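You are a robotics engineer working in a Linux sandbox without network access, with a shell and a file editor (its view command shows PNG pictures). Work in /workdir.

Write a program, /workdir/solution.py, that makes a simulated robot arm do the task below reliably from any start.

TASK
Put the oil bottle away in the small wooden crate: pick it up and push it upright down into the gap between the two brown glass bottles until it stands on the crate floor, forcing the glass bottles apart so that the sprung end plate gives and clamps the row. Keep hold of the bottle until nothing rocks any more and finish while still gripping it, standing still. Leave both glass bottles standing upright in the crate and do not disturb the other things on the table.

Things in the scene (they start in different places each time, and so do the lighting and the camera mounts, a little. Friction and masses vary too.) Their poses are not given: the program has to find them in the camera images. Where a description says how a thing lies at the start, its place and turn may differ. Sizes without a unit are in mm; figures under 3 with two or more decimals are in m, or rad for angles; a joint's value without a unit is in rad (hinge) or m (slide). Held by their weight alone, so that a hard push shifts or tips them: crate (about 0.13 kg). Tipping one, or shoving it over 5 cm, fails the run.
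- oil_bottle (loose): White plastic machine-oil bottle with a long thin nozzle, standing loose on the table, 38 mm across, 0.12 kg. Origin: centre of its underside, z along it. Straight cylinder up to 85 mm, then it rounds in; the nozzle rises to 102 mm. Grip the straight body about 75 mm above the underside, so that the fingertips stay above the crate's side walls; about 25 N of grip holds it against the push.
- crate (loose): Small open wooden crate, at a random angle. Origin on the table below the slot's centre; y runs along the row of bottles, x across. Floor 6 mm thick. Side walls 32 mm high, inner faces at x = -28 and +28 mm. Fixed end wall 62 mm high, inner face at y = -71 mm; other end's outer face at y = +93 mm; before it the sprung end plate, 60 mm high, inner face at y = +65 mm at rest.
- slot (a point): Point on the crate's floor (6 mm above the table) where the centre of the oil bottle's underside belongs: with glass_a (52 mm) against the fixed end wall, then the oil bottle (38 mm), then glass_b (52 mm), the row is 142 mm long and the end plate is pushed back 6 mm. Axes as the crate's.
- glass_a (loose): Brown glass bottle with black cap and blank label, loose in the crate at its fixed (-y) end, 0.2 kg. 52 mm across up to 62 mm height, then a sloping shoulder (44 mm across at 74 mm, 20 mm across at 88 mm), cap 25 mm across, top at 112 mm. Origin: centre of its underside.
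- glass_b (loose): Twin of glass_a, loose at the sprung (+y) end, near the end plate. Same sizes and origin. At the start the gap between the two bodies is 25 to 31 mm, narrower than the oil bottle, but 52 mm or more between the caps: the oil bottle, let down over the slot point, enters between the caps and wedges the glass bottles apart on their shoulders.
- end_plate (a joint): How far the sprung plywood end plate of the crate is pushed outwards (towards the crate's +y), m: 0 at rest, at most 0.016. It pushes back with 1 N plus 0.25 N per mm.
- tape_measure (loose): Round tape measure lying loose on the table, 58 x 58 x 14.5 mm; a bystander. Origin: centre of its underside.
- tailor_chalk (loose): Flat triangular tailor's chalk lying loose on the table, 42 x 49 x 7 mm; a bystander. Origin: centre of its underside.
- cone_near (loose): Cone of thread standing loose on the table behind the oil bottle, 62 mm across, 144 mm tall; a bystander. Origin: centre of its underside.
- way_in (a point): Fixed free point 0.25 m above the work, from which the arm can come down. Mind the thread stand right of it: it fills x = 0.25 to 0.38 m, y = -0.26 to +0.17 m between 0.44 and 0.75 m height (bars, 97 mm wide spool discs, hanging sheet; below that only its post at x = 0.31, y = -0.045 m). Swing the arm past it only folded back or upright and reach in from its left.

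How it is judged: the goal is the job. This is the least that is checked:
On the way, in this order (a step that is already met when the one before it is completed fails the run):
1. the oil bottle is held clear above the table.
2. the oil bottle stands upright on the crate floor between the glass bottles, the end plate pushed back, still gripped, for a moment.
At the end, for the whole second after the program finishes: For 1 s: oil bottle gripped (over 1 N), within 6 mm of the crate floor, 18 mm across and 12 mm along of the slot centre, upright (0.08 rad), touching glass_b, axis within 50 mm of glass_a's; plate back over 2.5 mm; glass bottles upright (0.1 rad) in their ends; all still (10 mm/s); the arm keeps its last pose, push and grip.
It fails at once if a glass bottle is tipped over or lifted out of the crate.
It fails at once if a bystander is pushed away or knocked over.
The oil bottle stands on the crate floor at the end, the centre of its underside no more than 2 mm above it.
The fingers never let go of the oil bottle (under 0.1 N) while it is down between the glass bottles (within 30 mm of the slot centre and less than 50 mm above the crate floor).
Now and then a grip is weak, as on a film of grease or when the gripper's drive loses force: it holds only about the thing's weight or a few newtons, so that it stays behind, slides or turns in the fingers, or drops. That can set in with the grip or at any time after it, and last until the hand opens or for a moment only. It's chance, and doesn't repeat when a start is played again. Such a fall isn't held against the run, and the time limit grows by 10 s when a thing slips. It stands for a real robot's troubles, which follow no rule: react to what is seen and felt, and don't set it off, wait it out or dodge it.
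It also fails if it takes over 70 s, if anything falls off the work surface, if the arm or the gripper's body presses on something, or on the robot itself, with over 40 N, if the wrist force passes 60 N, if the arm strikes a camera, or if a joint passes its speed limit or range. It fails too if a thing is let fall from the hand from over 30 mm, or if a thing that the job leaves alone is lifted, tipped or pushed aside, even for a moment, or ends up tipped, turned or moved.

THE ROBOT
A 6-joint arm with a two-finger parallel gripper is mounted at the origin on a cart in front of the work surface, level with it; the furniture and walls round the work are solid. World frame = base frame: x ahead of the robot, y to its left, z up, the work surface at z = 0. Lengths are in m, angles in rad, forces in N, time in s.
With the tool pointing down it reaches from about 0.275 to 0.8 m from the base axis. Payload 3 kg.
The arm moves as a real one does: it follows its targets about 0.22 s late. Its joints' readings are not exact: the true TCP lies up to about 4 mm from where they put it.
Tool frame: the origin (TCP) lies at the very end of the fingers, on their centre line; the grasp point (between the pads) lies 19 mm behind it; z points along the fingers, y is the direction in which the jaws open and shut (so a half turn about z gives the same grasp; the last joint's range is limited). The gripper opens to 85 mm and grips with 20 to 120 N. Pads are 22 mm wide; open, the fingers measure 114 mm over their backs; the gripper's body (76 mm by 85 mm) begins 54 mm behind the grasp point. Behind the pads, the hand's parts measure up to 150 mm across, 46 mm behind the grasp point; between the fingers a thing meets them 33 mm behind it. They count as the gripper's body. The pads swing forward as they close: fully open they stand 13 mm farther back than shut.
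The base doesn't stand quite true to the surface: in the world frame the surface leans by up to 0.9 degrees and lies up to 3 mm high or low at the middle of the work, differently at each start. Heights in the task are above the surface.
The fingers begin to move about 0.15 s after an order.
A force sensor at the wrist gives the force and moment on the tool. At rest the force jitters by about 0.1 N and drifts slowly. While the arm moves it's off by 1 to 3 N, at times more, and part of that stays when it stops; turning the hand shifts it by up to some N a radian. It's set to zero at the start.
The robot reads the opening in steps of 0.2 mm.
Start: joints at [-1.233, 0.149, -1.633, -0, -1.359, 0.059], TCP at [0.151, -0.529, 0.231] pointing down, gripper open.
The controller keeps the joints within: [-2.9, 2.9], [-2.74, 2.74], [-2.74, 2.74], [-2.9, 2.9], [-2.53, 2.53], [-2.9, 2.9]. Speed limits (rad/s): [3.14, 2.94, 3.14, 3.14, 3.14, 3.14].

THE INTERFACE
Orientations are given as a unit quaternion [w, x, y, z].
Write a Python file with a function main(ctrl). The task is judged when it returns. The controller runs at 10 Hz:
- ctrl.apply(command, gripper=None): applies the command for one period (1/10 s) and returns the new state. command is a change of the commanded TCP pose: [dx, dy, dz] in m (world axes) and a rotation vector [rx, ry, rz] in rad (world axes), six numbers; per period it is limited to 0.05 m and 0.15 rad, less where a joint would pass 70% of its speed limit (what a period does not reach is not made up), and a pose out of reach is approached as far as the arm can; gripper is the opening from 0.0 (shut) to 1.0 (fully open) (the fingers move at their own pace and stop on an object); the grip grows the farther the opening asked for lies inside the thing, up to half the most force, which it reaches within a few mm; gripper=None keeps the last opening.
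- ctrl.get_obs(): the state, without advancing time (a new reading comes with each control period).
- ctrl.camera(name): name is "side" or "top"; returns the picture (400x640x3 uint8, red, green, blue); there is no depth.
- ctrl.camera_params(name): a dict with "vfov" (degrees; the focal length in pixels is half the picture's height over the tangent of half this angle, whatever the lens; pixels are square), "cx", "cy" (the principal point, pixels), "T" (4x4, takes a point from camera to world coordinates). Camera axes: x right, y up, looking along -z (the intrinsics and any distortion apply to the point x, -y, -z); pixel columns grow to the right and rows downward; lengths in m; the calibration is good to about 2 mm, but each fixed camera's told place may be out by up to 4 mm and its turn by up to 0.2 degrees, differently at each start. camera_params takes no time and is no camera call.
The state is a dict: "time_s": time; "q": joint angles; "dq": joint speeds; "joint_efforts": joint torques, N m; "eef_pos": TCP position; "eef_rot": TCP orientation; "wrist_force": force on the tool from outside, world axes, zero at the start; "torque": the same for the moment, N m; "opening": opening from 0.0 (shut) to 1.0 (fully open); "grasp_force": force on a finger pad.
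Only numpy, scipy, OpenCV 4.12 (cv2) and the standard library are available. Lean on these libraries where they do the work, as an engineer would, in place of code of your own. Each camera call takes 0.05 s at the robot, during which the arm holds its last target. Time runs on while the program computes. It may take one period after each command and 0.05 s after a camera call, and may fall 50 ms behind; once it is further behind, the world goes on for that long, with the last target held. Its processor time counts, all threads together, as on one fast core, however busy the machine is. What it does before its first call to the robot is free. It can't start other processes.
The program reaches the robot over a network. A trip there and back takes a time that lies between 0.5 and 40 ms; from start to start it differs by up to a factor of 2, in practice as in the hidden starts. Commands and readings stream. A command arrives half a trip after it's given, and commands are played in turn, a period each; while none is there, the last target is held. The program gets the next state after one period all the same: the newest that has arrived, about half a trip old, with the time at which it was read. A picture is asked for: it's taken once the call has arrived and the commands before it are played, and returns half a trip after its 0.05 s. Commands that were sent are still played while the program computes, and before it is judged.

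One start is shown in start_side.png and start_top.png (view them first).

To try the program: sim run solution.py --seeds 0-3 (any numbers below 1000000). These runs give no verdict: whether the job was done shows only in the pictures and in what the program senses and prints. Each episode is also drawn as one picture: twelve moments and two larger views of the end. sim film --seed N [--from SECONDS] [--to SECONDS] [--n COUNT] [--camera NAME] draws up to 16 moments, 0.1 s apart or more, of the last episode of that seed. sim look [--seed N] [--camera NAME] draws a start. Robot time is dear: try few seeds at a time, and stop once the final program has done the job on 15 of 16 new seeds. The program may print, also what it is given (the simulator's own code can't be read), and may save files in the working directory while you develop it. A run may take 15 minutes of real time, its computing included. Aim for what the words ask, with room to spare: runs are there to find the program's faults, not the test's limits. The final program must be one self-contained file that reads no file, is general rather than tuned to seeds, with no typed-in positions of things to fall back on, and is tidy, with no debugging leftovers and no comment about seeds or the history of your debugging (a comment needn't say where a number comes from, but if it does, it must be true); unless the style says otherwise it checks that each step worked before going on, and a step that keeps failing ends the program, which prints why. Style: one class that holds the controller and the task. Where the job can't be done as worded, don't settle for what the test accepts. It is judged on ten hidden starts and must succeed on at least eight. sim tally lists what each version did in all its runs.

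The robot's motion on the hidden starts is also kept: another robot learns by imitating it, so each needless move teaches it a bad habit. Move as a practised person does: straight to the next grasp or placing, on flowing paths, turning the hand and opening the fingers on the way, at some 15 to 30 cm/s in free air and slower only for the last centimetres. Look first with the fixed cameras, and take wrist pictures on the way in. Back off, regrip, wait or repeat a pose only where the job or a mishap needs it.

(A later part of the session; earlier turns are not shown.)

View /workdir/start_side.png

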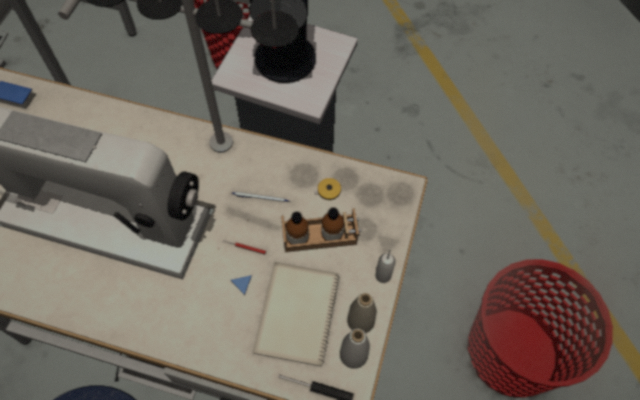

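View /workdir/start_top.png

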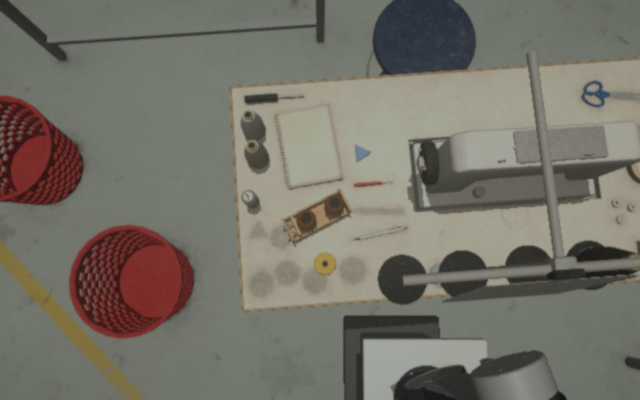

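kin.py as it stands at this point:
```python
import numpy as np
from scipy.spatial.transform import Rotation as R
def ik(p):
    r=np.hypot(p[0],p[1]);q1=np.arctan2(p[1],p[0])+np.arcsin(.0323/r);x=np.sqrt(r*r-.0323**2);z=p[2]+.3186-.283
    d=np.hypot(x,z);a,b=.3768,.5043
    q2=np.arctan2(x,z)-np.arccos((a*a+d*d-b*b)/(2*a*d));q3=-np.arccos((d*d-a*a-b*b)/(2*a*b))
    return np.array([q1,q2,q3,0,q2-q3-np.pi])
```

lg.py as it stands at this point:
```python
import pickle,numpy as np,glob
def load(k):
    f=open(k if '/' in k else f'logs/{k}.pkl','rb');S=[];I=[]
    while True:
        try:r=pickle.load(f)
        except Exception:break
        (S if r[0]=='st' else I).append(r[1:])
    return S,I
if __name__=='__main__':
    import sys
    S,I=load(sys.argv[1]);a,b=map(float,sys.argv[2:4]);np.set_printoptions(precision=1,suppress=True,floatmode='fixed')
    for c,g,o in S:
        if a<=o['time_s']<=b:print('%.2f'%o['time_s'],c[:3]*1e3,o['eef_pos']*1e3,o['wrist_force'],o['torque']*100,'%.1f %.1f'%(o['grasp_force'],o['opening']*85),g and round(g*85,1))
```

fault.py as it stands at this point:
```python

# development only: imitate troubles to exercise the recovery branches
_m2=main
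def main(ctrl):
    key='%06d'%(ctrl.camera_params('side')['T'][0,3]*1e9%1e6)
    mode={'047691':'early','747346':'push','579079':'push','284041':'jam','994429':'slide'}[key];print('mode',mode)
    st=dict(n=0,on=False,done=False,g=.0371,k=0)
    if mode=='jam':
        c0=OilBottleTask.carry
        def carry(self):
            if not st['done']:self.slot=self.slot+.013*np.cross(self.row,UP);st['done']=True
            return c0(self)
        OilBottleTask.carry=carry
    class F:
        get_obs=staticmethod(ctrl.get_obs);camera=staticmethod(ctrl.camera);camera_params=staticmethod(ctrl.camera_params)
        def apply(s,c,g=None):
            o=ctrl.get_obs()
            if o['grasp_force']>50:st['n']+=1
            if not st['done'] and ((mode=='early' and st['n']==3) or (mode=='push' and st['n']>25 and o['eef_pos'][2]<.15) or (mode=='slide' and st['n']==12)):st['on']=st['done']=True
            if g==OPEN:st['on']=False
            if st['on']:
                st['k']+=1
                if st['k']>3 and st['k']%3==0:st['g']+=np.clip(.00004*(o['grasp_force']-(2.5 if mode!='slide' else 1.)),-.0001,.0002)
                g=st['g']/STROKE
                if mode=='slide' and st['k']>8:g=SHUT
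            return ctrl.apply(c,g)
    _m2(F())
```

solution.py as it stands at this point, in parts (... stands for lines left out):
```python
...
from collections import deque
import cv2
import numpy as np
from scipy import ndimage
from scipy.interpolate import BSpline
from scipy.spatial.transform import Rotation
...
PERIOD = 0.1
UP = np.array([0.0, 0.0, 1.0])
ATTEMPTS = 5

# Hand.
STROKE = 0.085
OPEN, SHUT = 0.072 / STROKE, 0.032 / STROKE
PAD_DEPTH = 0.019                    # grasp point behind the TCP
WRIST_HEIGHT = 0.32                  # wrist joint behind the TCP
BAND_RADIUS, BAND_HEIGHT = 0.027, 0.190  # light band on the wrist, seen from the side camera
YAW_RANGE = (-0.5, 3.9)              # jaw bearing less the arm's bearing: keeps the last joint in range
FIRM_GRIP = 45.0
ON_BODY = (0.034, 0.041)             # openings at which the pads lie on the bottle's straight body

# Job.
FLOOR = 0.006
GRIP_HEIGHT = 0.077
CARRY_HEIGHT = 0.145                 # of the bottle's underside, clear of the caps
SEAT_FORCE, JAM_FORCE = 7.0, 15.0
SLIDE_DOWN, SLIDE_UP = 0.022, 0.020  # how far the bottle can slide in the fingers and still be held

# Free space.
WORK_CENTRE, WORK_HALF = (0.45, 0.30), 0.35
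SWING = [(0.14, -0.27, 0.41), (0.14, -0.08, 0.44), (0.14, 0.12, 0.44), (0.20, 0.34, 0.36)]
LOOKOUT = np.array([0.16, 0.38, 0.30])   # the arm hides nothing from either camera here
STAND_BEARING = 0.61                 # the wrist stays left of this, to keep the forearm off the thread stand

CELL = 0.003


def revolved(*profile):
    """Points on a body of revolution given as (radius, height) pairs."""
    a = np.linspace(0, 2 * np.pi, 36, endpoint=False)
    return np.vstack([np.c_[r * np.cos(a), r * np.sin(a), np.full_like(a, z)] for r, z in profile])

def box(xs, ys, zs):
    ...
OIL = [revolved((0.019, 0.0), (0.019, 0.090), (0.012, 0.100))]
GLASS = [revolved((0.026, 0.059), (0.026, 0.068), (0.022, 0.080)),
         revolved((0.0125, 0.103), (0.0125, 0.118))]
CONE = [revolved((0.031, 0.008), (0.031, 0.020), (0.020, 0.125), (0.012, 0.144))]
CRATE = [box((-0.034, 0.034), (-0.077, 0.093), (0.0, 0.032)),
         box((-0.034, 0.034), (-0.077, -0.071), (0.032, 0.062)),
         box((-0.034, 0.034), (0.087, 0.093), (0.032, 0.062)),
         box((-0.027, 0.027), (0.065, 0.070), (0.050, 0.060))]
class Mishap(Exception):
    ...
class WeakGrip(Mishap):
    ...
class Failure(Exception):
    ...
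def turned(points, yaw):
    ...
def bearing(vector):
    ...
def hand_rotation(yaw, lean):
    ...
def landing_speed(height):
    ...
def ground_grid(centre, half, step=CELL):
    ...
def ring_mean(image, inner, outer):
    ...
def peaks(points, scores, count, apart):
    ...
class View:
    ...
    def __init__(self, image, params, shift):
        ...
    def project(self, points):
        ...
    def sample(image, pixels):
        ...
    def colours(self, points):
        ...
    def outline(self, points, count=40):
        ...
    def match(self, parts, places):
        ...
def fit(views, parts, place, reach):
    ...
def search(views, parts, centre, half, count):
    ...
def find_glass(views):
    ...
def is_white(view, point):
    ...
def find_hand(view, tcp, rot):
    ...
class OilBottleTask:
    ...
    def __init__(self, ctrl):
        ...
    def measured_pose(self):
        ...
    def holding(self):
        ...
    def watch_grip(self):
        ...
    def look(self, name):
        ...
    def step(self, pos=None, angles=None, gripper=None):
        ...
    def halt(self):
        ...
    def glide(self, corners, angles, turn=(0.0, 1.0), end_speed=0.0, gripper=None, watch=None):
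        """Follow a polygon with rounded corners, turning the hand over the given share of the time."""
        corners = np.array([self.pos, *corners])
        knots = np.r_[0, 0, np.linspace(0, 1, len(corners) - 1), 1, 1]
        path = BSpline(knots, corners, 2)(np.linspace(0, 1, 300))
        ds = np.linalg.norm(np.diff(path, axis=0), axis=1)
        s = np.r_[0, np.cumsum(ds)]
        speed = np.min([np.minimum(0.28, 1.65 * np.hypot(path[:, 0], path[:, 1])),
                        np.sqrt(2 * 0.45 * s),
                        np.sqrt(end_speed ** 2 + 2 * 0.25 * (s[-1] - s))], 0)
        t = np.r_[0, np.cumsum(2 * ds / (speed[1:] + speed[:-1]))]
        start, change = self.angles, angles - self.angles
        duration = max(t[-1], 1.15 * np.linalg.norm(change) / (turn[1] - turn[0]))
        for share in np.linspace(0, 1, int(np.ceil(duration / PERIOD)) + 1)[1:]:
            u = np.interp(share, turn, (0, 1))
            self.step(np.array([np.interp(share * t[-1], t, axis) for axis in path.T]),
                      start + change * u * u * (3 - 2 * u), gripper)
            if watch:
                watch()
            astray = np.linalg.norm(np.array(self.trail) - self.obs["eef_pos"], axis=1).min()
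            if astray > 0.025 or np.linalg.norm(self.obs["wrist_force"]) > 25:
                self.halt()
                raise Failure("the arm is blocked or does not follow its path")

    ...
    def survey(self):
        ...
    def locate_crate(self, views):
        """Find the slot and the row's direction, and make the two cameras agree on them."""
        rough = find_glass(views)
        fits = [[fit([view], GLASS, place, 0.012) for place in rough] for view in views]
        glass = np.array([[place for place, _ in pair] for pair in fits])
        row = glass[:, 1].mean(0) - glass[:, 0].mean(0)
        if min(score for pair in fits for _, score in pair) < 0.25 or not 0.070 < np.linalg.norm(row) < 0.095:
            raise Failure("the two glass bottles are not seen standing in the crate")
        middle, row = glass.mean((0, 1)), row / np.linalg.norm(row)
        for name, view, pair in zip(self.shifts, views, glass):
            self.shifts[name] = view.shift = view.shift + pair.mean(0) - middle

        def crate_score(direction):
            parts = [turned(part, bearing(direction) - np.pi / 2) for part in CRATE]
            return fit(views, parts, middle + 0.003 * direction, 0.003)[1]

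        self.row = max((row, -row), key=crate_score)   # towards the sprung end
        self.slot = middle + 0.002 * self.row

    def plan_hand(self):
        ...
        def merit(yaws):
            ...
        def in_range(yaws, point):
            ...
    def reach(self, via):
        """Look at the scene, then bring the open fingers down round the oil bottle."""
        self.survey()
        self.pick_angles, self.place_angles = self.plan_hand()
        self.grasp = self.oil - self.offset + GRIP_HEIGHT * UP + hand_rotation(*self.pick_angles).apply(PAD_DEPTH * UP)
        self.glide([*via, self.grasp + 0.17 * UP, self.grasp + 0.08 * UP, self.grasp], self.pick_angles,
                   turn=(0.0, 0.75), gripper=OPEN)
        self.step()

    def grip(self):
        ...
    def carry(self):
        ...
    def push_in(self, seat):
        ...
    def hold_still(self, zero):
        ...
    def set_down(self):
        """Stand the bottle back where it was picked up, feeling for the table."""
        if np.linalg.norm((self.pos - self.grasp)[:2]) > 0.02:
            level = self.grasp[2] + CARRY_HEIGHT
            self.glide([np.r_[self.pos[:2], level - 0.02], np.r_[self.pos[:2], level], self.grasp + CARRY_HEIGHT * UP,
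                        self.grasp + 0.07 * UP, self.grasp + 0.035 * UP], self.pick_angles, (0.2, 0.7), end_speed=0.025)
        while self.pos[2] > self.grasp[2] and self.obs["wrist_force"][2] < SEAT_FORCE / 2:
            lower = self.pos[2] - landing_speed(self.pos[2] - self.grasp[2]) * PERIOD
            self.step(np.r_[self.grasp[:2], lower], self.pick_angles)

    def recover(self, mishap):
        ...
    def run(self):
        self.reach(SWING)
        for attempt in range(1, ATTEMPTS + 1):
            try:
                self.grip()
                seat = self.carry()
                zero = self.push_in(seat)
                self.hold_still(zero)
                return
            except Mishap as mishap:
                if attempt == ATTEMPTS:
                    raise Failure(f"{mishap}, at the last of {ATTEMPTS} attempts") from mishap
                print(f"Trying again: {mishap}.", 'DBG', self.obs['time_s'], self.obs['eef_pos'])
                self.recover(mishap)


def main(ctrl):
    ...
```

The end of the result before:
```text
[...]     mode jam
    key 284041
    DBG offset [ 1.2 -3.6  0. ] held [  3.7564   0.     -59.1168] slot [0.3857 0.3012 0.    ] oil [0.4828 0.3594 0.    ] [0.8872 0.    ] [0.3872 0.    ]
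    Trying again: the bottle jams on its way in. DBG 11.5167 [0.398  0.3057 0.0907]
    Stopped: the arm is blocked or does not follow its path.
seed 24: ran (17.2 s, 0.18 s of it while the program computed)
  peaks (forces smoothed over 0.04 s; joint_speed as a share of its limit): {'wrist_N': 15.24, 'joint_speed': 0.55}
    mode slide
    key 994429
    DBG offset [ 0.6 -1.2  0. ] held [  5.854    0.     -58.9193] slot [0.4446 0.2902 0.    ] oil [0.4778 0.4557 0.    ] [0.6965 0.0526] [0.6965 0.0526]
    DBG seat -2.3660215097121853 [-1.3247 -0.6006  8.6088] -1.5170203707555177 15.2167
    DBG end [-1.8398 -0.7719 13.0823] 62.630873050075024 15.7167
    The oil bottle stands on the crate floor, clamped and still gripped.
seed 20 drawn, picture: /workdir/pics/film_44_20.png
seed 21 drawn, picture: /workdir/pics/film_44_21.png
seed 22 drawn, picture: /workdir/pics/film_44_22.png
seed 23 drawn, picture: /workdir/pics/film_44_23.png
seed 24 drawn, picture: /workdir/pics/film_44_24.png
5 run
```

```bash
cd /workdir; cat > sw.py <<'E'
import numpy as np,solution as s
from kin import ik
lo,hi=np.array([.25,-.26,.44]),np.array([.38,.17,.75]);bd=lambda P:np.linalg.norm(np.maximum(0,np.maximum(lo-P,P-hi)),axis=-1).min()
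class C:
    def __init__(c):c.p=np.array([.151,-.529,.231]);c.P=[];c.Y=[];c.y=.279
    def get_obs(c):return dict(eef_pos=c.p.copy(),eef_rot=[0,.7985,-.602,0],q=[-1.233,0,0,0,0,.059],wrist_force=np.zeros(3))
    def apply(c,d,g):c.p+=d[:3];c.y+=d[5];c.P.append(c.p.copy());c.Y.append(c.y);return c.get_obs()
a=np.linspace(0,6.28,24)[:,None];Z=np.array([0,0,1])
for SW in(s.SWING,[(.08,-.28,.41),(.12,-.07,.44),(.15,.12,.44),(.2,.34,.36)],[(.05,-.26,.41),(.13,-.06,.44),(.15,.12,.44),(.2,.34,.36)],[(.05,-.24,.42),(.14,-.05,.45),(.15,.13,.44),(.2,.34,.36)]):
  for yaw in(.3,1.5,3.3):
    c=C();t=s.OilBottleTask(c);g=np.array([.49,.32,.058]);t.glide([*SW,g+.17*Z,g+.08*Z,g],np.array([yaw,0]),(0,.75));m=[];Q=[]
    for p,y in zip(c.P,c.Y):
        q=ik(p);Q.append([*q,q[0]-y]);e=np.array([np.cos(q[0]),np.sin(q[0]),0]);n=np.array([-e[1],e[0],0]);W=p+.3186*Z+.0504*n
        ring=.042*(np.cos(a)*e+np.sin(a)*Z);j=np.array([np.cos(y),np.sin(y),0])
        m.append([bd(np.vstack([W+k*n+ring for k in(-.065,0,.05,.09)])),min(bd(p+np.linspace(0,.32,9)[:,None]*Z)-.05,bd(p+.065*Z+np.array([[.075],[-.075]])*j)),np.hypot(*p[:2])])
    m=np.array(m);print(len(m),m.min(0).round(3),c.P[m[:,0].argmin()].round(2),(np.abs(np.diff(Q,axis=0)).max(0)*10).round(2))
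E
python3 sw.py
```

```text
59 [0.    0.028 0.14 ] [ 0.14 -0.34  0.35] [1.68 0.65 0.31 0.   0.46 1.68]
59 [0.    0.042 0.14 ] [ 0.14 -0.34  0.35] [1.68 0.65 0.31 0.   0.46 1.27]
59 [0.   0.02 0.14] [ 0.14 -0.34  0.35] [1.68 0.65 0.31 0.   0.46 0.85]
60 [0.007 0.022 0.129] [ 0.1  -0.28  0.39] [1.69 0.67 0.32 0.   0.49 1.68]
60 [0.007 0.036 0.129] [ 0.1  -0.28  0.39] [1.69 0.67 0.32 0.   0.49 1.28]
60 [0.007 0.013 0.129] [ 0.1  -0.28  0.39] [1.69 0.67 0.32 0.   0.49 0.81]
60 [0.023 0.022 0.134] [ 0.08 -0.28  0.38] [1.69 0.69 0.35 0.   0.52 1.68]
60 [0.023 0.036 0.134] [ 0.08 -0.28  0.38] [1.69 0.69 0.35 0.   0.52 1.28]
60 [0.023 0.013 0.134] [ 0.08 -0.28  0.38] [1.69 0.69 0.35 0.   0.52 0.8 ]
60 [0.02  0.022 0.139] [ 0.08 -0.28  0.38] [1.68 0.69 0.36 0.   0.52 1.67]
60 [0.02  0.038 0.139] [ 0.08 -0.28  0.38] [1.68 0.69 0.36 0.   0.52 1.27]
60 [0.02  0.014 0.139] [ 0.08 -0.28  0.38] [1.68 0.69 0.36 0.   0.52 0.81]
```

```bash
cd /workdir; python3 - <<'E'
s=open('solution.py').read()
def rep(a,b):
    global s
    assert s.count(a)==1,a
    s=s.replace(a,b)
rep("SWING = [(0.14, -0.27, 0.41), (0.14, -0.08, 0.44), (0.14, 0.12, 0.44), (0.20, 0.34, 0.36)]",
"""SWING = [(0.03, -0.25, 0.41), (0.14, -0.06, 0.44),       # folded back past the thread stand,
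         (0.135, 0.13, 0.44), (0.16, 0.35, 0.36)]        # then out on its left""")
rep("""        for share in np.linspace""","""        force_limit = 20 + np.linalg.norm(self.obs["wrist_force"])
        for share in np.linspace""")
rep("""["wrist_force"]) > 25:""","""["wrist_force"]) > force_limit:""")
open('solution.py','w').write(s)
E
python3 sw.py | head -3
sed -i "s/'994429':'slide'/'994429':'drop'/; s/(mode=='slide' and st\['n'\]==12)/(mode=='drop' and st['n']==3)/; s/if mode=='slide' and st\['k'\]>8:g=SHUT/if mode=='drop':g=.039\/STROKE if st['k']<5 else SHUT/" fault.py
cat solution.py wrap.py fault.py > devf.py; sim run devf.py --seeds 23-24 | grep -v printed; python3 lg.py 284041 11 19 | cut -c1-110
```

```text
62 [0.027 0.039 0.136] [ 0.1  -0.13  0.43] [1.67 0.69 0.37 0.   0.52 1.66]
62 [0.027 0.059 0.136] [ 0.1  -0.13  0.43] [1.67 0.69 0.37 0.   0.52 1.27]
62 [0.027 0.037 0.136] [ 0.1  -0.13  0.43] [1.67 0.69 0.37 0.   0.52 0.89]
seed 23: ran (32.87 s, 0.38 s of it while the program computed)
  peaks (forces smoothed over 0.04 s; joint_speed as a share of its limit): {'wrist_N': 35.94, 'joint_speed': 0.53}
    mode jam
    key 284041
    DBG offset [ 1.2 -3.6  0. ] held [  3.7626   0.     -59.1154] slot [0.3857 0.3012 0.    ] oil [0.4828 0.3594 0.    ] [0.8872 0.    ] [0.3872 0.    ]
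    Trying again: the bottle jams on its way in. DBG 11.825 [0.398  0.3059 0.0907]
    DBG offset [ 1.8 -4.2  0. ] held [  1.3887   0.     -59.0977] slot [0.3812 0.2994 0.    ] oil [0.4822 0.359  0.    ] [0.7887 0.    ] [0.3887 0.    ]
    DBG seat -0.06536550697705534 [-1.758   0.6987 10.5807] -0.18009022125271187 30.875
    DBG end [-2.2755  0.5277 15.2329] 61.578511856496334 31.375
    The oil bottle stands on the crate floor, clamped and still gripped.
seed 24: ran (19.68 s, 0.18 s of it while the program computed)
  peaks (forces smoothed over 0.04 s; joint_speed as a share of its limit): {'wrist_N': 52.09, 'joint_speed': 0.56}
    mode drop
    key 994429
    DBG offset [ 0.6 -1.2  0. ] held [  5.8247   0.     -58.9382] slot [0.4446 0.2902 0.    ] oil [0.4778 0.4557 0.    ] [0.6965 0.0526] [0.6965 0.0526]
    Trying again: the grip is weak. DBG 7.7167 [0.4779 0.4537 0.0596]
    DBG offset [ 0.6 -1.2  0. ] held [  5.8836   0.     -58.8147] slot [0.4446 0.2902 0.    ] oil [0.4778 0.4557 0.    ] [0.6965 0.0526] [0.6965 0.0526]
    DBG seat -2.3895017883210077 [-1.9401 -0.0243  7.7409] 0.8626069945696112 17.7
    DBG end [-2.4043 -0.2308 12.1171] 61.213483846513554 18.2
    The oil bottle stands on the crate floor, clamped and still gripped.
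seed 23 drawn, picture: /workdir/pics/film_46_23.png
seed 24 drawn, picture: /workdir/pics/film_46_24.png
2 run
11.03 [ 0.0 -0.0 -2.7] [398.1 305.8 110.2] [ 1.1 -0.3 -1.0] [-20.0 -26.5   0.9] 60.0 36.0 None
11.12 [ 0.0  0.0 -2.7] [398.1 305.8 107.5] [ 0.6 -1.2 -1.4] [-20.6 -25.2   0.6] 60.0 36.0 None
11.22 [ 0.0 -0.1 -2.7] [398.1 305.8 104.8] [ 1.1 -0.3 -1.0] [-20.0 -25.7  -0.6] 60.0 36.0 None
11.32 [ 0.0  0.0 -2.7] [398.1 305.8 102.1] [ 0.3 -0.6 -0.7] [-19.6 -25.2   0.4] 60.0 36.0 None
11.43 [ 0.0  0.0 -2.4] [398.1 305.8  99.4] [ 1.2  0.3 -1.2] [-19.7 -24.7   1.4] 60.0 36.0 None
11.53 [ 0.0  0.0 -2.1] [398.1 305.8  96.7] [ 1.5 -0.9 -0.7] [-20.1 -23.8  -0.1] 60.0 36.0 None
11.62 [ 0.0 -0.1 -1.9] [398.0 305.8  94.2] [ 1.3 -1.0 -1.2] [-19.4 -24.2   0.3] 60.0 36.0 None
11.72 [ 0.0 -0.1 -1.6] [398.0 305.8  92.0] [ 1.1 -0.4 -1.2] [-19.6 -23.7   1.1] 60.0 36.0 None
11.82 [ 0.0 -0.0 -1.4] [398.0 305.9  90.7] [-2.5 -3.2 25.0] [-53.2  36.8   2.4] 62.9 36.0 None
11.93 [-0.2  0.3  5.2] [398.2 306.1  90.6] [-5.3 -4.7 34.4] [-83.3  95.4   2.5] 63.8 36.3 None
12.03 [0.0 0.0 2.3] [398.3 306.1  90.5] [-5.7 -5.0 35.3] [-85.7 100.7   2.7] 64.0 36.3 None
12.12 [0.0 0.0 6.2] [398.3 306.1  90.5] [-5.6 -5.0 35.3] [-86.6 100.6   2.8] 64.0 36.3 None
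12.22 [ 0.0  0.0 10.6] [398.0 305.9  90.6] [-1.7 -2.2 27.6] [-21.4  -3.5   2.3] 63.1 36.0 None
12.32 [ 0.0  0.0 14.9] [396.4 304.5  91.9] [ 1.8 -0.6 -1.8] [ -8.7 -30.7   0.2] 60.1 36.0 None
12.43 [-0.0 -0.0 19.1] [394.0 302.8  99.7] [ 0.5 -1.4 -2.3] [ -7.9 -13.6   0.7] 60.2 36.0 None
12.53 [-0.0  0.0 23.3] [395.5 304.2 116.3] [ 1.2 -1.3 -1.2] [-17.0 -14.4   2.0] 60.2 36.0 None
12.62 [ 0.1  0.1 26.8] [396.9 305.5 135.8] [-0.1 -1.0 -1.7] [-0.5 -2.2  1.5] 60.2 36.0 None
12.72 [21.0 13.2  8.2] [397.1 305.7 157.1] [ 0.4 -1.0 -1.5] [-3.7  2.4  1.3] 60.2 36.0 None
12.82 [22.7 14.3  0.9] [401.3 309.4 178.9] [-0.9 -1.8 -2.3] [-15.4  14.0   0.6] 60.2 36.0 None
12.93 [20.7 13.1 -3.6] [414.5 320.2 197.4] [-1.1  0.1  1.2] [-3.3  6.1  0.9] 60.3 36.0 None
13.03 [ 15.3   9.6 -12.7] [432.7 332.6 204.7] [-1.3  1.4 -0.0] [-1.6  1.2  1.5] 60.3 36.0 None
13.12 [  4.9   3.1 -19.0] [451.1 344.4 202.7] [-0.4  1.3 -1.5] [ 3.7 -7.7  2.0] 60.2 36.0 None
13.22 [  0.0   0.0 -17.8] [464.2 352.2 193.0] [-0.3 -0.4 -0.8] [ 0.4 -4.4  0.9] 60.2 36.0 None
13.32 [  0.0   0.0 -15.4] [472.6 357.4 177.7] [0.2 1.0 0.1] [ 2.6 -6.6  1.5] 60.2 36.0 None
13.43 [  0.0   0.0 -13.0] [477.5 360.7 162.8] [-0.5  1.0 -1.9] [-0.8  1.0  1.9] 60.2 36.0 None
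13.53 [ -0.0  -0.0 -10.7] [482.0 363.1 149.1] [ 0.7 -0.2 -1.4] [ 3.1 -4.3  1.9] 60.2 36.0 None
13.62 [ 0.0  0.0 -8.3] [482.5 361.9 132.9] [ 0.2 -0.4 -3.5] [-2.4 -1.3  1.7] 60.2 36.0 None
13.72 [ 0.0  0.0 -6.0] [482.4 360.5 119.0] [ 0.1 -0.0 -2.9] [-2.8 -0.8  1.3] 60.2 36.0 None
13.82 [ 0.0  0.0 -3.6] [482.5 359.8 108.8] [ 0.2  0.6 -2.2] [ 0.0 -1.6  1.7] 60.2 36.0 None
13.93 [ 0.0  0.0 -2.7] [482.7 359.6 101.6] [-0.3  0.3 -1.9] [-1.8 -1.1  1.3] 60.2 36.0 None
14.03 [ 0.0  0.0 -2.7] [482.7 359.4  96.5] [-0.1  0.2 -1.4] [-1.0 -2.1  1.1] 60.2 36.0 None
14.12 [ 0.0  0.0 -2.4] [482.8 359.4  92.9] [-0.5  0.6 -1.4] [-0.2 -0.2  2.1] 60.2 36.0 None
14.22 [ 0.0  0.0 -2.1] [482.8 359.4  89.8] [-0.4  0.3 -1.3] [-1.2 -2.0  2.0] 60.2 36.0 None
14.32 [ 0.0  0.0 -1.8] [482.8 359.4  87.1] [-0.2  0.6 -2.1] [-1.5 -1.1  1.5] 60.2 36.0 None
14.43 [ 0.0  0.0 -1.6] [482.7 359.4  84.8] [-0.1  0.2 -1.7] [-1.4 -1.5  2.9] 60.2 36.0 None
14.53 [ 0.0  0.0 -1.4] [482.7 359.4  82.7] [-0.2  0.2 -1.6] [ 0.3 -2.2  1.8] 60.2 36.0 None
14.62 [ 0.0  0.0 -1.2] [482.7 359.4  81.0] [-0.5  0.6 -1.4] [-0.8 -2.2  1.1] 60.2 36.0 None
14.72 [ 0.0  0.0 -1.2] [482.7 359.3  79.5] [-0.2  0.4 -1.7] [-0.9 -0.7  1.6] 60.2 36.0 None
14.82 [ 0.0  0.0 -1.2] [482.7 359.3  78.1] [ 0.0  0.4 -1.3] [-1.1 -2.3  0.9] 60.2 36.0 None
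14.93 [ 0.0  0.0 -1.2] [482.7 359.3  76.8] [-0.1  0.3 -1.3] [-1.8 -1.0 -0.1] 60.2 36.0 None
15.03 [ 0.0  0.0 -1.2] [482.7 359.4  75.6] [-0.3  0.1 -1.8] [-1.6 -0.3  1.6] 60.2 36.0 None
15.12 [ 0.0  0.0 -1.2] [482.7 359.3  74.4] [-0.2  0.2 -1.4] [-1.9  0.0  1.0] 60.2 36.0 None
15.22 [ 0.0  0.0 -1.2] [482.7 359.3  73.2] [-0.3  0.6 -1.4] [-1.3 -1.3  0.9] 60.2 36.0 None
15.32 [ 0.0  0.0 -1.2] [482.7 359.3  72.0] [ 0.1  0.5 -1.3] [-0.0 -2.0  1.4] 60.2 36.0 None
15.43 [ 0.0  0.0 -1.2] [482.7 359.3  70.8] [-0.6  0.6 -1.0] [-0.6 -2.7  1.7] 60.2 36.0 None
15.53 [ 0.0  0.0 -1.2] [482.9 359.0  69.7] [-0.2  0.7 -1.1] [-0.5 -1.5  2.8] 60.2 36.0 None
15.62 [ 0.0  0.0 -1.2] [483.0 359.0  68.5] [-0.7  0.6 -1.5] [-1.2 -2.0  1.8] 60.2 36.0 None
15.72 [ 0.0  0.0 -1.2] [483.0 359.0  67.3] [-0.6  0.5 -1.5] [-1.3 -1.2  2.7] 60.2 36.0 None
15.82 [ 0.0  0.0 -1.2] [483.0 359.0  66.1] [-0.5  0.5 -1.6] [-0.7 -0.3  1.8] 60.2 36.0 None
15.93 [ 0.0  0.0 -1.0] [483.0 359.0  64.8] [-0.6  0.3 -1.4] [ 0.1 -0.5  2.9] 60.2 36.0 None
16.02 [ 0.0  0.0 -0.6] [483.0 359.0  63.7] [-0.0  0.4 -2.0] [-1.8 -0.7  2.1] 60.2 36.0 None
16.12 [ 0.0  0.0 -0.4] [483.0 359.0  62.7] [ 0.1  0.3 -1.3] [-1.1 -2.0  2.2] 60.2 36.0 None
16.23 [ 0.0  0.0 -0.4] [483.0 359.0  61.9] [-0.0  0.4 -1.5] [-0.5 -1.5  1.1] 60.2 36.0 None
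16.32 [ 0.0  0.0 -0.4] [482.9 359.0  61.3] [-0.1  0.2 -1.6] [-1.6 -1.1  0.7] 60.2 36.0 None
16.43 [ 0.0  0.0 -0.4] [483.0 359.0  60.9] [-0.2  0.3 -1.5] [-1.9 -1.4  0.2] 60.2 36.0 None
16.52 [ 0.0  0.0 -0.4] [483.0 359.0  60.5] [-0.1  0.3 -1.6] [-0.2 -2.5  3.0] 60.2 36.0 None
16.62 [ 0.0  0.0 -0.4] [483.0 359.0  60.1] [-0.1  0.4 -1.6] [ 0.7 -0.2  1.3] 60.2 36.0 None
16.73 [ 0.0  0.0 -0.4] [483.0 359.0  59.7] [-0.1  0.3 -1.8] [-1.6 -1.0  2.0] 60.2 36.0 None
16.82 [ 0.0  0.0 -0.4] [483.0 359.0  59.3] [-0.1  0.4 -1.6] [-2.0 -0.4  0.9] 60.2 36.0 None
16.93 [0.0 0.0 0.0] [483.0 359.0  59.2] [-0.8  0.1  4.3] [-15.5  21.9   1.7] 60.8 36.0 72.0
17.02 [0.0 0.0 0.0] [483.0 359.0  59.0] [-0.4  0.3 -1.4] [-3.1  1.3  1.2] 4.7 37.6 72.0
17.12 [0.0 0.0 0.0] [483.2 359.2  58.5] [-0.4  0.3  0.2] [1.4 0.1 0.7] 0.0 51.7 72.0
17.23 [0.0 0.0 0.0] [483.0 359.1  58.2] [-0.3  0.4  0.1] [ 0.8 -0.4  0.8] 0.0 66.3 72.0
17.32 [-0.0  0.0  2.2] [483.0 359.1  58.2] [-0.2  0.5  0.0] [-0.3  0.3  0.9] 0.0 72.0 None
17.43 [-0.1  0.0  6.5] [483.0 359.0  58.2] [-0.3  0.4  0.1] [ 1.0 -0.7  2.1] 0.0 72.0 None
17.52 [-0.6  0.0 10.9] [483.0 359.1  58.2] [0.1 0.5 0.0] [ 2.2 -2.6  1.2] 0.0 72.0 None
17.62 [-1.8  0.1 15.2] [480.8 357.2  60.0] [0.2 0.0 0.2] [0.6 0.4 2.3] 0.0 72.0 None
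17.73 [-3.9  0.3 19.3] [478.8 355.5  68.8] [ 0.5  0.4 -0.6] [-0.2 -0.5  3.3] 0.0 72.0 None
17.82 [-7.4  0.5 22.9] [479.1 355.7  85.0] [-0.5  1.5  0.1] [ 0.0 -1.5  1.8] 0.0 72.0 None
17.93 [-12.0   0.8  24.6] [478.1 355.6 105.1] [ 1.5 -0.8 -0.3] [-0.2 -3.4  1.9] 0.0 72.0 None
18.02 [-15.7   1.0  22.7] [472.4 355.9 126.5] [ 1.6  0.9 -1.2] [-0.8 -1.7  1.7] 0.0 72.0 None
18.12 [-18.7   1.2  20.2] [463.3 357.5 150.2] [ 0.1  1.6 -1.4] [-2.6 -0.9  0.4] 0.0 72.0 None
18.23 [-21.1   1.4  17.7] [451.8 360.6 175.7] [ 1.1 -2.0  0.6] [-0.7 -4.3  1.2] 0.0 72.0 None
18.32 [-22.9   1.5  15.3] [434.9 362.2 197.1] [-1.4 -0.2  0.0] [-0.8 -0.7  2.0] 0.0 72.0 None
18.43 [-24.2   1.6  13.1] [414.9 363.6 215.7] [ 0.2  0.3 -0.9] [-2.1 -0.1  1.6] 0.0 72.0 None
18.52 [-25.2   1.6  11.2] [392.9 365.2 232.1] [1.3 1.4 0.7] [ 0.8 -1.6  0.4] 0.0 72.0 None
18.62 [-25.7   1.6   9.5] [369.3 367.0 246.4] [ 0.9 -1.1 -0.3] [-1.3 -0.9  1.9] 0.0 72.0 None
18.73 [-24.3   1.6   7.6] [344.6 368.8 258.7] [-0.2  1.1  1.9] [-0.4  0.6  2.2] 0.0 72.0 None
18.82 [-22.3   1.4   5.9] [319.5 370.6 269.0] [-0.5 -1.5  1.3] [-1.6  0.2  0.7] 0.0 72.0 None
18.93 [-20.1   1.3   4.6] [295.2 372.3 277.6] [0.3 0.3 0.5] [-0.4  2.2  1.6] 0.0 72.0 None
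```

```bash
cd /workdir; python3 lg.py 994429 7.1 10.3 | cut -c1-110
```

```text
7.13 [0.0 0.0 0.0] [478.5 454.7  59.0] [-0.1 -0.1  0.1] [ 2.4  0.9 -0.5] 0.0 41.6 32.0
7.23 [0.0 0.0 0.0] [478.8 454.8  59.2] [-2.1  0.4 14.6] [13.7 29.0 -1.4] 61.4 36.0 32.0
7.42 [0.0 0.0 2.2] [478.8 454.8  59.2] [-2.2  0.5 15.1] [15.3 29.5 -1.4] 61.4 36.0 None
7.52 [0.0 0.0 6.4] [478.8 454.8  59.2] [-2.2  0.5 15.1] [15.5 29.5 -0.5] 61.4 36.0 None
7.62 [-0.0 -0.0 10.8] [478.8 454.8  59.2] [-2.1  0.6 15.1] [15.2 29.4 -0.1] 61.4 36.0 None
7.72 [-0.0 -0.0 15.1] [477.9 453.7  59.6] [ 0.0  0.3 -1.4] [4.7 3.1 1.6] 3.0 37.4 None
7.82 [ -0.5  -1.2 -25.0] [475.5 450.8  65.7] [-0.8  0.2 -1.0] [ 6.1 -2.8 -1.0] 0.2 39.0 None
7.92 [ 0.5  1.2 -1.2] [476.9 452.2  74.5] [ 0.1 -0.2  1.9] [ 4.6 -0.7 -1.0] 0.0 39.0 None
8.02 [ 0.0  0.0 -1.2] [477.7 453.1  74.8] [-0.1 -0.1  0.6] [1.3 2.8 1.3] 0.0 39.0 None
8.12 [ 0.0  0.0 -1.2] [479.5 455.3  74.5] [-0.3 -0.3  0.7] [-3.8  9.1  0.8] 0.2 37.6 None
8.22 [ 0.0  0.0 -1.2] [479.8 455.6  74.5] [-5.3 -3.9 34.3] [-91.7  83.6  -4.2] 59.0 35.6 None
8.32 [0.0 0.0 0.0] [479.9 455.7  74.4] [-8.6 -6.7 50.9] [-162.1  146.9   -7.4] 60.7 35.6 72.0
8.42 [0.0 0.0 0.0] [480.0 455.8  74.1] [-4.5 -5.0 27.5] [-97.6  74.7  -5.1] 14.0 36.9 72.0
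8.52 [0.0 0.0 0.0] [481.3 457.4  70.6] [0.2 0.5 1.0] [ 5.7 -2.2  1.7] 0.0 51.0 72.0
8.62 [0.0 0.0 0.0] [480.8 456.8  68.3] [-0.1  0.4  0.1] [2.1 2.4 0.3] 0.0 65.6 72.0
8.72 [ 0.0  0.0 -1.5] [480.1 456.0  66.5] [-0.2  0.3  0.0] [ 1.1  2.1 -0.3] 0.0 72.0 None
8.82 [-0.0 -0.0 -2.5] [479.2 455.1  64.7] [ 0.3 -0.4  0.3] [ 2.4  3.3 -0.1] 0.0 72.0 None
8.92 [ 0.0  0.0 -0.8] [479.1 454.9  62.9] [-0.2 -0.1  0.0] [4.5 2.3 0.8] 0.0 72.0 None
9.02 [0.0 0.0 0.0] [478.9 454.8  60.9] [-0.0 -0.2 -0.2] [3.0 2.5 0.5] 0.0 72.0 32.0
9.12 [0.0 0.0 0.0] [478.7 454.6  59.5] [-0.1  0.4 -0.1] [ 4.0  3.7 -1.3] 0.0 70.7 32.0
9.22 [0.0 0.0 0.0] [478.6 454.6  59.0] [-0.0 -0.0  0.1] [3.3 1.0 1.2] 0.0 56.6 32.0
9.32 [0.0 0.0 0.0] [478.7 454.6  58.8] [-0.1  0.1 -0.0] [ 4.0  1.8 -0.8] 0.0 41.6 32.0
9.42 [0.0 0.0 0.0] [478.9 454.8  59.0] [-1.4  0.0 16.7] [3.2 5.3 1.2] 61.5 36.3 32.0
9.60 [0.0 0.0 2.2] [478.9 454.8  59.1] [-1.4  0.0 16.8] [2.9 5.7 1.5] 61.5 36.3 None
9.70 [0.0 0.0 6.4] [478.9 454.8  59.1] [-1.4  0.0 16.9] [3.4 5.1 1.4] 61.5 36.3 None
9.80 [-0.0 -0.0 10.8] [478.8 454.8  59.0] [-1.3 -0.0 17.0] [3.7 4.7 1.1] 61.5 36.3 None
9.90 [-0.0 -0.0 15.1] [477.9 453.7  59.6] [ 0.4  0.7 -2.2] [6.1 1.0 0.7] 59.9 36.0 None
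10.00 [ 0.0  0.0 19.4] [475.4 450.6  65.8] [ 0.4  1.2 -2.5] [ 0.5  4.7 -0.5] 59.9 36.0 None
10.10 [ 0.0  0.0 23.8] [476.5 451.6  82.4] [ 0.9  0.7 -2.1] [3.4 2.7 1.8] 59.9 36.0 None
10.20 [-0.0 -0.1 27.2] [478.4 453.4 104.2] [-0.5  0.8 -0.2] [4.7 1.9 0.5] 59.9 36.0 None
10.30 [ -2.3 -11.8  23.7] [479.0 453.8 126.8] [-0.4  1.0 -1.0] [2.7 0.6 0.7] 59.9 36.0 None
```

```bash
cd /workdir; python3 - <<'E'
import re
s=open('solution.py').read()
def rep(a,b):
    global s
    assert s.count(a)==1,a
    s=s.replace(a,b)
rep(""", 'DBG', self.obs['time_s'], self.obs['eef_pos'])""",")")
s=re.sub(r" *print\('DBG.*\n","",s)
rep("""            level = self.grasp[2] + CARRY_HEIGHT
            self.glide([np.r_[self.pos[:2], level - 0.02], np.r_[self.pos[:2], level], self.grasp + CARRY_HEIGHT * UP,
                        self.grasp + 0.07 * UP, self.grasp + 0.035 * UP], self.pick_angles, (0.2, 0.7), end_speed=0.025)
""","""            above = self.grasp + (CARRY_HEIGHT + 0.02) * UP
            out = np.r_[self.pos[:2], above[2]]
            self.glide([out - 0.06 * UP, out, above, self.grasp + 0.07 * UP, self.grasp + 0.035 * UP],
                       self.pick_angles, turn=(0.3, 0.7), end_speed=0.025)
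""")
rep("stands on the crate floor, clamped and still gripped.","stands on the crate floor between the glass bottles, still gripped.")
rep("""        self.grasp = self.oil - self.offset + GRIP_HEIGHT * UP + hand_rotation(*self.pick_angles).apply(PAD_DEPTH * UP)
""","""        fingertips = hand_rotation(*self.pick_angles).apply(PAD_DEPTH * UP)
        self.grasp = self.oil - self.offset + GRIP_HEIGHT * UP + fingertips
""")
rep("""        self.slot = middle + 0.002 * self.row
""","""        self.slot = middle + 0.002 * self.row          # the row spreads towards that end
""")
rep("""BAND_RADIUS, BAND_HEIGHT = 0.027, 0.190  # light band on the wrist, seen from the side camera""","""BAND_RADIUS, BAND_HEIGHT = 0.027, 0.190   # light band round the wrist, behind the TCP""")
rep("CELL = 0.003\n","CELL = 0.003                         # spacing of the search grids\n")
open('solution.py','w').write(s)
E
sed -n 1,50p solution.py; sed -n '/^class OilBottleTask/,$p' solution.py; awk 'length>120' solution.py; sim run solution.py --seeds 100-107 | sed 's/(forces smoothed.*limit)//' | grep -v printed:
```

```text
"""Stand the oil bottle in the crate, wedged between the two glass bottles.

The two fixed cameras locate the things by matching their outlines to image edges. The hand
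takes the bottle from above, carries it over the gap and pushes it down by feel.
Lengths are in m, angles in rad, forces in N.
"""
from collections import deque

import cv2
import numpy as np
from scipy import ndimage
from scipy.interpolate import BSpline
from scipy.spatial.transform import Rotation

cv2.setNumThreads(1)

PERIOD = 0.1
UP = np.array([0.0, 0.0, 1.0])
ATTEMPTS = 5

# Hand.
STROKE = 0.085
OPEN, SHUT = 0.072 / STROKE, 0.032 / STROKE
PAD_DEPTH = 0.019                    # grasp point behind the TCP
WRIST_HEIGHT = 0.32                  # wrist joint behind the TCP
BAND_RADIUS, BAND_HEIGHT = 0.027, 0.190   # light band round the wrist, behind the TCP
YAW_RANGE = (-0.5, 3.9)              # jaw bearing less the arm's bearing: keeps the last joint in range
FIRM_GRIP = 45.0
ON_BODY = (0.034, 0.041)             # openings at which the pads lie on the bottle's straight body

# Job.
FLOOR = 0.006
GRIP_HEIGHT = 0.077
CARRY_HEIGHT = 0.145                 # of the bottle's underside, clear of the caps
SEAT_FORCE, JAM_FORCE = 7.0, 15.0
SLIDE_DOWN, SLIDE_UP = 0.022, 0.020  # how far the bottle can slide in the fingers and still be held

# Free space.
WORK_CENTRE, WORK_HALF = (0.45, 0.30), 0.35
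SWING = [(0.03, -0.25, 0.41), (0.14, -0.06, 0.44),       # folded back past the thread stand,
         (0.135, 0.13, 0.44), (0.16, 0.35, 0.36)]        # then out on its left
LOOKOUT = np.array([0.16, 0.38, 0.30])   # the arm hides nothing from either camera here
STAND_BEARING = 0.61                 # the wrist stays left of this, to keep the forearm off the thread stand

CELL = 0.003                         # spacing of the search grids


def revolved(*profile):
    """Points on a body of revolution given as (radius, height) pairs."""
    a = np.linspace(0, 2 * np.pi, 36, endpoint=False)
class OilBottleTask:
    """Holds the controller, the commanded pose and what is known of the scene."""

    def __init__(self, ctrl):
        self.ctrl = ctrl
        self.obs = ctrl.get_obs()
        self.pos, self.rot = self.measured_pose()
        self.angles = np.array([self.obs["q"][0] - self.obs["q"][5] + np.pi / 2, 0.0])   # yaw and lean
        self.trail = deque([self.pos] * 7, maxlen=7)   # the latest commanded positions
        self.shifts = {"side": np.zeros(3), "top": np.zeros(3)}
        self.slot = self.row = self.oil = self.cones = None
        self.pick_angles = self.place_angles = self.grasp = None
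        self.offset = np.zeros(3)   # of places as the cameras see them from places as the arm knows them
        self.held = None            # from the bottle's underside to the TCP, in the tool frame

    # ---- Sensing and motion

    def measured_pose(self):
        return np.array(self.obs["eef_pos"]), Rotation.from_quat(self.obs["eef_rot"], scalar_first=True)

    def holding(self):
        return ON_BODY[0] < self.obs["opening"] * STROKE < ON_BODY[1]

    def watch_grip(self):
        if not self.holding():
            raise Mishap("the bottle slipped out of the fingers")
        if self.obs["grasp_force"] < FIRM_GRIP and self.obs["eef_pos"][2] < self.grasp[2] + 0.04:
            raise WeakGrip("the grip is weak")

    def look(self, name):
        return View(self.ctrl.camera(name), self.ctrl.camera_params(name), self.shifts[name])

    def step(self, pos=None, angles=None, gripper=None):
        """Command a pose for one period."""
        pos = self.pos if pos is None else pos
        self.angles = self.angles if angles is None else angles
        rot = hand_rotation(*self.angles)
        self.obs = self.ctrl.apply(np.r_[pos - self.pos, (rot * self.rot.inv()).as_rotvec()], gripper)
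        self.pos, self.rot = pos, rot
        self.trail.append(pos)

    def halt(self):
        """Take back the lead that the command has on the arm."""
        self.step(self.pos + np.clip(self.obs["eef_pos"] - self.pos, -0.025, 0.025))

    def glide(self, corners, angles, turn=(0.0, 1.0), end_speed=0.0, gripper=None, watch=None):
        """Follow a polygon with rounded corners, turning the hand over the given share of the time."""
        corners = np.array([self.pos, *corners])
        knots = np.r_[0, 0, np.linspace(0, 1, len(corners) - 1), 1, 1]
        path = BSpline(knots, corners, 2)(np.linspace(0, 1, 300))
        ds = np.linalg.norm(np.diff(path, axis=0), axis=1)
        s = np.r_[0, np.cumsum(ds)]
        speed = np.min([np.minimum(0.28, 1.65 * np.hypot(path[:, 0], path[:, 1])),
                        np.sqrt(2 * 0.45 * s),
                        np.sqrt(end_speed ** 2 + 2 * 0.25 * (s[-1] - s))], 0)
        t = np.r_[0, np.cumsum(2 * ds / (speed[1:] + speed[:-1]))]
        start, change = self.angles, angles - self.angles
        duration = max(t[-1], 1.15 * np.linalg.norm(change) / (turn[1] - turn[0]))
        force_limit = 20 + np.linalg.norm(self.obs["wrist_force"])
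        for share in np.linspace(0, 1, int(np.ceil(duration / PERIOD)) + 1)[1:]:
            u = np.interp(share, turn, (0, 1))
            self.step(np.array([np.interp(share * t[-1], t, axis) for axis in path.T]),
                      start + change * u * u * (3 - 2 * u), gripper)
            if watch:
                watch()
            astray = np.linalg.norm(np.array(self.trail) - self.obs["eef_pos"], axis=1).min()
            if astray > 0.025 or np.linalg.norm(self.obs["wrist_force"]) > force_limit:
                self.halt()
                raise Failure("the arm is blocked or does not follow its path")

    # ---- Seeing the scene

    def survey(self):
        """Locate the crate, the oil bottle and the cones."""
        views = [self.look(name) for name in self.shifts]
        self.locate_crate(views)
        found = [(place, score) for place, score in search(views, OIL, self.slot, 0.25, 6)
                 if score > 0.3 and is_white(views[1], place + 0.097 * UP)]
        if not found:
            raise Failure("the oil bottle is not standing anywhere on the table")
        self.oil = max(found, key=lambda item: item[1])[0]
        self.cones = [place for place, score in search(views, CONE, self.oil, 0.16, 3)
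                      if score > 0.38 and np.linalg.norm(place - self.oil) > 0.045]

    def locate_crate(self, views):
        """Find the slot and the row's direction, and make the two cameras agree on them."""
        rough = find_glass(views)
        fits = [[fit([view], GLASS, place, 0.012) for place in rough] for view in views]
        glass = np.array([[place for place, _ in pair] for pair in fits])
        row = glass[:, 1].mean(0) - glass[:, 0].mean(0)
        if min(score for pair in fits for _, score in pair) < 0.25 or not 0.070 < np.linalg.norm(row) < 0.095:
            raise Failure("the two glass bottles are not seen standing in the crate")
        middle, row = glass.mean((0, 1)), row / np.linalg.norm(row)
        for name, view, pair in zip(self.shifts, views, glass):
            self.shifts[name] = view.shift = view.shift + pair.mean(0) - middle

        def crate_score(direction):
            parts = [turned(part, bearing(direction) - np.pi / 2) for part in CRATE]
            return fit(views, parts, middle + 0.003 * direction, 0.003)[1]

        self.row = max((row, -row), key=crate_score)   # towards the sprung end
        self.slot = middle + 0.002 * self.row          # the row spreads towards that end

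    def plan_hand(self):
        """Yaw and lean for picking and for placing.

        The jaws lie across the row when placing. When picking they turn from that only as far as
        it takes to keep the fingers clear of the crate and the cones.
        """
        across = bearing(self.row) - np.pi / 2
        crate = self.slot + turned(box(np.linspace(-0.034, 0.034, 5), np.linspace(-0.077, 0.093, 12), [0.0]), across)

        def merit(yaws):
            pick, place = yaws
            hand = self.oil + turned(box(np.linspace(-0.055, 0.055, 9), [0.0], [0.0]), pick)
            gaps = [np.linalg.norm(hand[:, None] - crate, axis=2).min() - 0.015]
            gaps += [np.linalg.norm(hand - cone, axis=1).min() - 0.045 for cone in self.cones]
            return min(0.015, *gaps) - 0.005 * abs(pick - place) - 0.0002 * abs(pick - self.angles[0])

        def in_range(yaws, point):
            return [yaw for yaw in yaws if YAW_RANGE[0] < yaw - bearing(point) < YAW_RANGE[1]]

        pick, place = max(((pick, place) for place in in_range(across + np.pi * np.arange(-2, 4), self.slot)
                           for pick in in_range(place + np.linspace(-2, 2, 41), self.oil)), key=merit)
        shortfall = max((STAND_BEARING - bearing(p)) * np.linalg.norm(p) for p in (self.slot, self.oil))
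        lean = np.clip(shortfall / WRIST_HEIGHT, 0, 0.15) * np.sign(np.cos(place - bearing(self.slot)))
        return np.array([pick, lean]), np.array([place, lean])

    # ---- The steps of the job

    def reach(self, via):
        """Look at the scene, then bring the open fingers down round the oil bottle."""
        self.survey()
        self.pick_angles, self.place_angles = self.plan_hand()
        fingertips = hand_rotation(*self.pick_angles).apply(PAD_DEPTH * UP)
        self.grasp = self.oil - self.offset + GRIP_HEIGHT * UP + fingertips
        self.glide([*via, self.grasp + 0.17 * UP, self.grasp + 0.08 * UP, self.grasp], self.pick_angles,
                   turn=(0.0, 0.75), gripper=OPEN)
        self.step()

    def grip(self):
        """Close on the bottle and work out, from a picture of the hand, how it sits between the pads."""
        for _ in range(9):
            self.step(gripper=SHUT)
            if self.obs["grasp_force"] > FIRM_GRIP:
                break
        if not self.holding():
            raise Mishap("the fingers did not close on the bottle's body")
        self.watch_grip()
        tcp, rot = self.measured_pose()
        self.offset = find_hand(self.look("side"), tcp, rot)
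        self.held = rot.inv().apply(tcp - (self.oil - self.offset))
        self.held[1] = 0.0   # the pads centre the bottle between them

    def carry(self):
        """Lift the bottle over the caps and lower it between them; returns the TCP's seated place."""
        seat = self.slot - self.offset + FLOOR * UP + hand_rotation(*self.place_angles).apply(self.held)
        over = seat + (CARRY_HEIGHT - FLOOR) * UP
        self.glide([self.pos + 0.06 * UP, self.pos + CARRY_HEIGHT * UP, over, over - 0.02 * UP, seat + 0.092 * UP],
                   self.place_angles, turn=(0.2, 0.9), end_speed=0.025, watch=self.watch_grip)
        return seat

    def push_in(self, seat):
        """Wedge the bottle down to the floor, yielding along the row so that both glass bottles clamp it.

        Returns the wrist force with the bottle hanging free.
        """
        free = [self.obs["wrist_force"]]
        while self.holding():
            height = self.obs["eef_pos"][2] - seat[2]
            wedging = height < 0.085
            if not wedging:
                free.append(self.obs["wrist_force"])
            zero = np.median(free[-5:], 0)
            force = self.obs["wrist_force"] - zero
            if force[2] > SEAT_FORCE and height < SLIDE_DOWN:
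                self.halt()
                return zero
            if force[2] > JAM_FORCE:
                raise Mishap("the bottle jams on its way in")
            if height < -SLIDE_UP:
                raise Failure("the crate floor is not where it should be")
            along = force @ self.row
            give = wedging * np.clip(0.002 * (along - np.clip(along, -0.7, 0.7)), -0.004, 0.004)
            self.step(self.pos + (give * self.row - landing_speed(self.pos[2] - seat[2]) * UP) * PERIOD)
        raise Mishap("the bottle slipped out of the fingers")

    def hold_still(self, zero):
        """Keep a light push on the bottle until the forces have stopped changing."""
        recent = deque(maxlen=6)
        for _ in range(80):
            if not self.holding():
                raise Failure("the grip on the seated bottle is lost")
            force = self.obs["wrist_force"] - zero
            recent.append(force)
            if force[2] < SEAT_FORCE / 2:
                recent.clear()
                self.step(self.pos - landing_speed(0.0) * PERIOD * UP)
            elif self.obs["eef_pos"][2] - self.pos[2] > 0.0003:
                self.halt()
            elif len(recent) == recent.maxlen and np.ptp(recent, axis=0).max() < 0.8 and self.obs["grasp_force"] > 1:
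                return
            else:
                self.step()
        raise Failure("the seated bottle does not come to rest in a proper grip")

    # ---- Recovery

    def set_down(self):
        """Stand the bottle back where it was picked up, feeling for the table."""
        if np.linalg.norm((self.pos - self.grasp)[:2]) > 0.02:
            above = self.grasp + (CARRY_HEIGHT + 0.02) * UP
            out = np.r_[self.pos[:2], above[2]]
            self.glide([out - 0.06 * UP, out, above, self.grasp + 0.07 * UP, self.grasp + 0.035 * UP],
                       self.pick_angles, turn=(0.3, 0.7), end_speed=0.025)
        while self.pos[2] > self.grasp[2] and self.obs["wrist_force"][2] < SEAT_FORCE / 2:
            lower = self.pos[2] - landing_speed(self.pos[2] - self.grasp[2]) * PERIOD
            self.step(np.r_[self.grasp[:2], lower], self.pick_angles)

    def recover(self, mishap):
        """Get the open fingers round the standing bottle again."""
        self.halt()
        if self.holding():
            self.set_down()
        in_place = isinstance(mishap, WeakGrip) and self.holding()
        for _ in range(4):
            self.step(gripper=OPEN)
        if in_place:
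            if self.pos[2] > self.grasp[2] + 0.001:
                self.glide([(self.pos + self.grasp) / 2, self.grasp], self.pick_angles)
        else:
            self.glide([np.r_[self.pos[:2], max(self.pos[2] + 0.04, 0.26)], LOOKOUT], self.angles)
            self.step()
            self.reach([])

    def run(self):
        self.reach(SWING)
        for attempt in range(1, ATTEMPTS + 1):
            try:
                self.grip()
                seat = self.carry()
                zero = self.push_in(seat)
                self.hold_still(zero)
                return
            except Mishap as mishap:
                if attempt == ATTEMPTS:
                    raise Failure(f"{mishap}, at the last of {ATTEMPTS} attempts") from mishap
                print(f"Trying again: {mishap}.")
                self.recover(mishap)


def main(ctrl):
    try:
        OilBottleTask(ctrl).run()
        print("The oil bottle stands on the crate floor between the glass bottles, still gripped.")
    except Failure as failure:
        print(f"Stopped: {failure}.")
seed 100: ran (16.17 s, 0.21 s of it while the program computed)
  peaks : {'wrist_N': 17.97, 'joint_speed': 0.53}
    The oil bottle stands on the crate floor between the glass bottles, still gripped.
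seed 101: ran (16.47 s, 0.23 s of it while the program computed)
  peaks : {'wrist_N': 13.13, 'joint_speed': 0.53}
    The oil bottle stands on the crate floor between the glass bottles, still gripped.
seed 102: ran (16.38 s, 0.21 s of it while the program computed)
  peaks : {'wrist_N': 19.47, 'joint_speed': 0.53}
    The oil bottle stands on the crate floor between the glass bottles, still gripped.
seed 103: ran (17.11 s, 0.26 s of it while the program computed)
  peaks : {'wrist_N': 16.06, 'joint_speed': 0.53}
    The oil bottle stands on the crate floor between the glass bottles, still gripped.
seed 104: ran (16.49 s, 0.19 s of it while the program computed)
  peaks : {'wrist_N': 15.95, 'joint_speed': 0.52}
    The oil bottle stands on the crate floor between the glass bottles, still gripped.
seed 105: ran (16.78 s, 0.19 s of it while the program computed)
  peaks : {'wrist_N': 16.15, 'joint_speed': 0.54}
    The oil bottle stands on the crate floor between the glass bottles, still gripped.
seed 106: ran (17.64 s, 0.19 s of it while the program computed)
  peaks : {'wrist_N': 16.79, 'joint_speed': 0.53}
    The oil bottle stands on the crate floor between the glass bottles, still gripped.
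seed 107: ran (16.24 s, 0.18 s of it while the program computed)
  peaks : {'wrist_N': 21.01, 'joint_speed': 0.52}
    The oil bottle stands on the crate floor between the glass bottles, still gripped.
seed 100 drawn, picture: /workdir/pics/film_54_100.png
seed 101 drawn, picture: /workdir/pics/film_54_101.png
seed 102 drawn, picture: /workdir/pics/film_54_102.png
seed 103 drawn, picture: /workdir/pics/film_54_103.png
seed 104 drawn, picture: /workdir/pics/film_54_104.png
seed 105 drawn, picture: /workdir/pics/film_54_105.png
seed 106 drawn, picture: /workdir/pics/film_54_106.png
seed 107 drawn, picture: /workdir/pics/film_54_107.png
8 run
```

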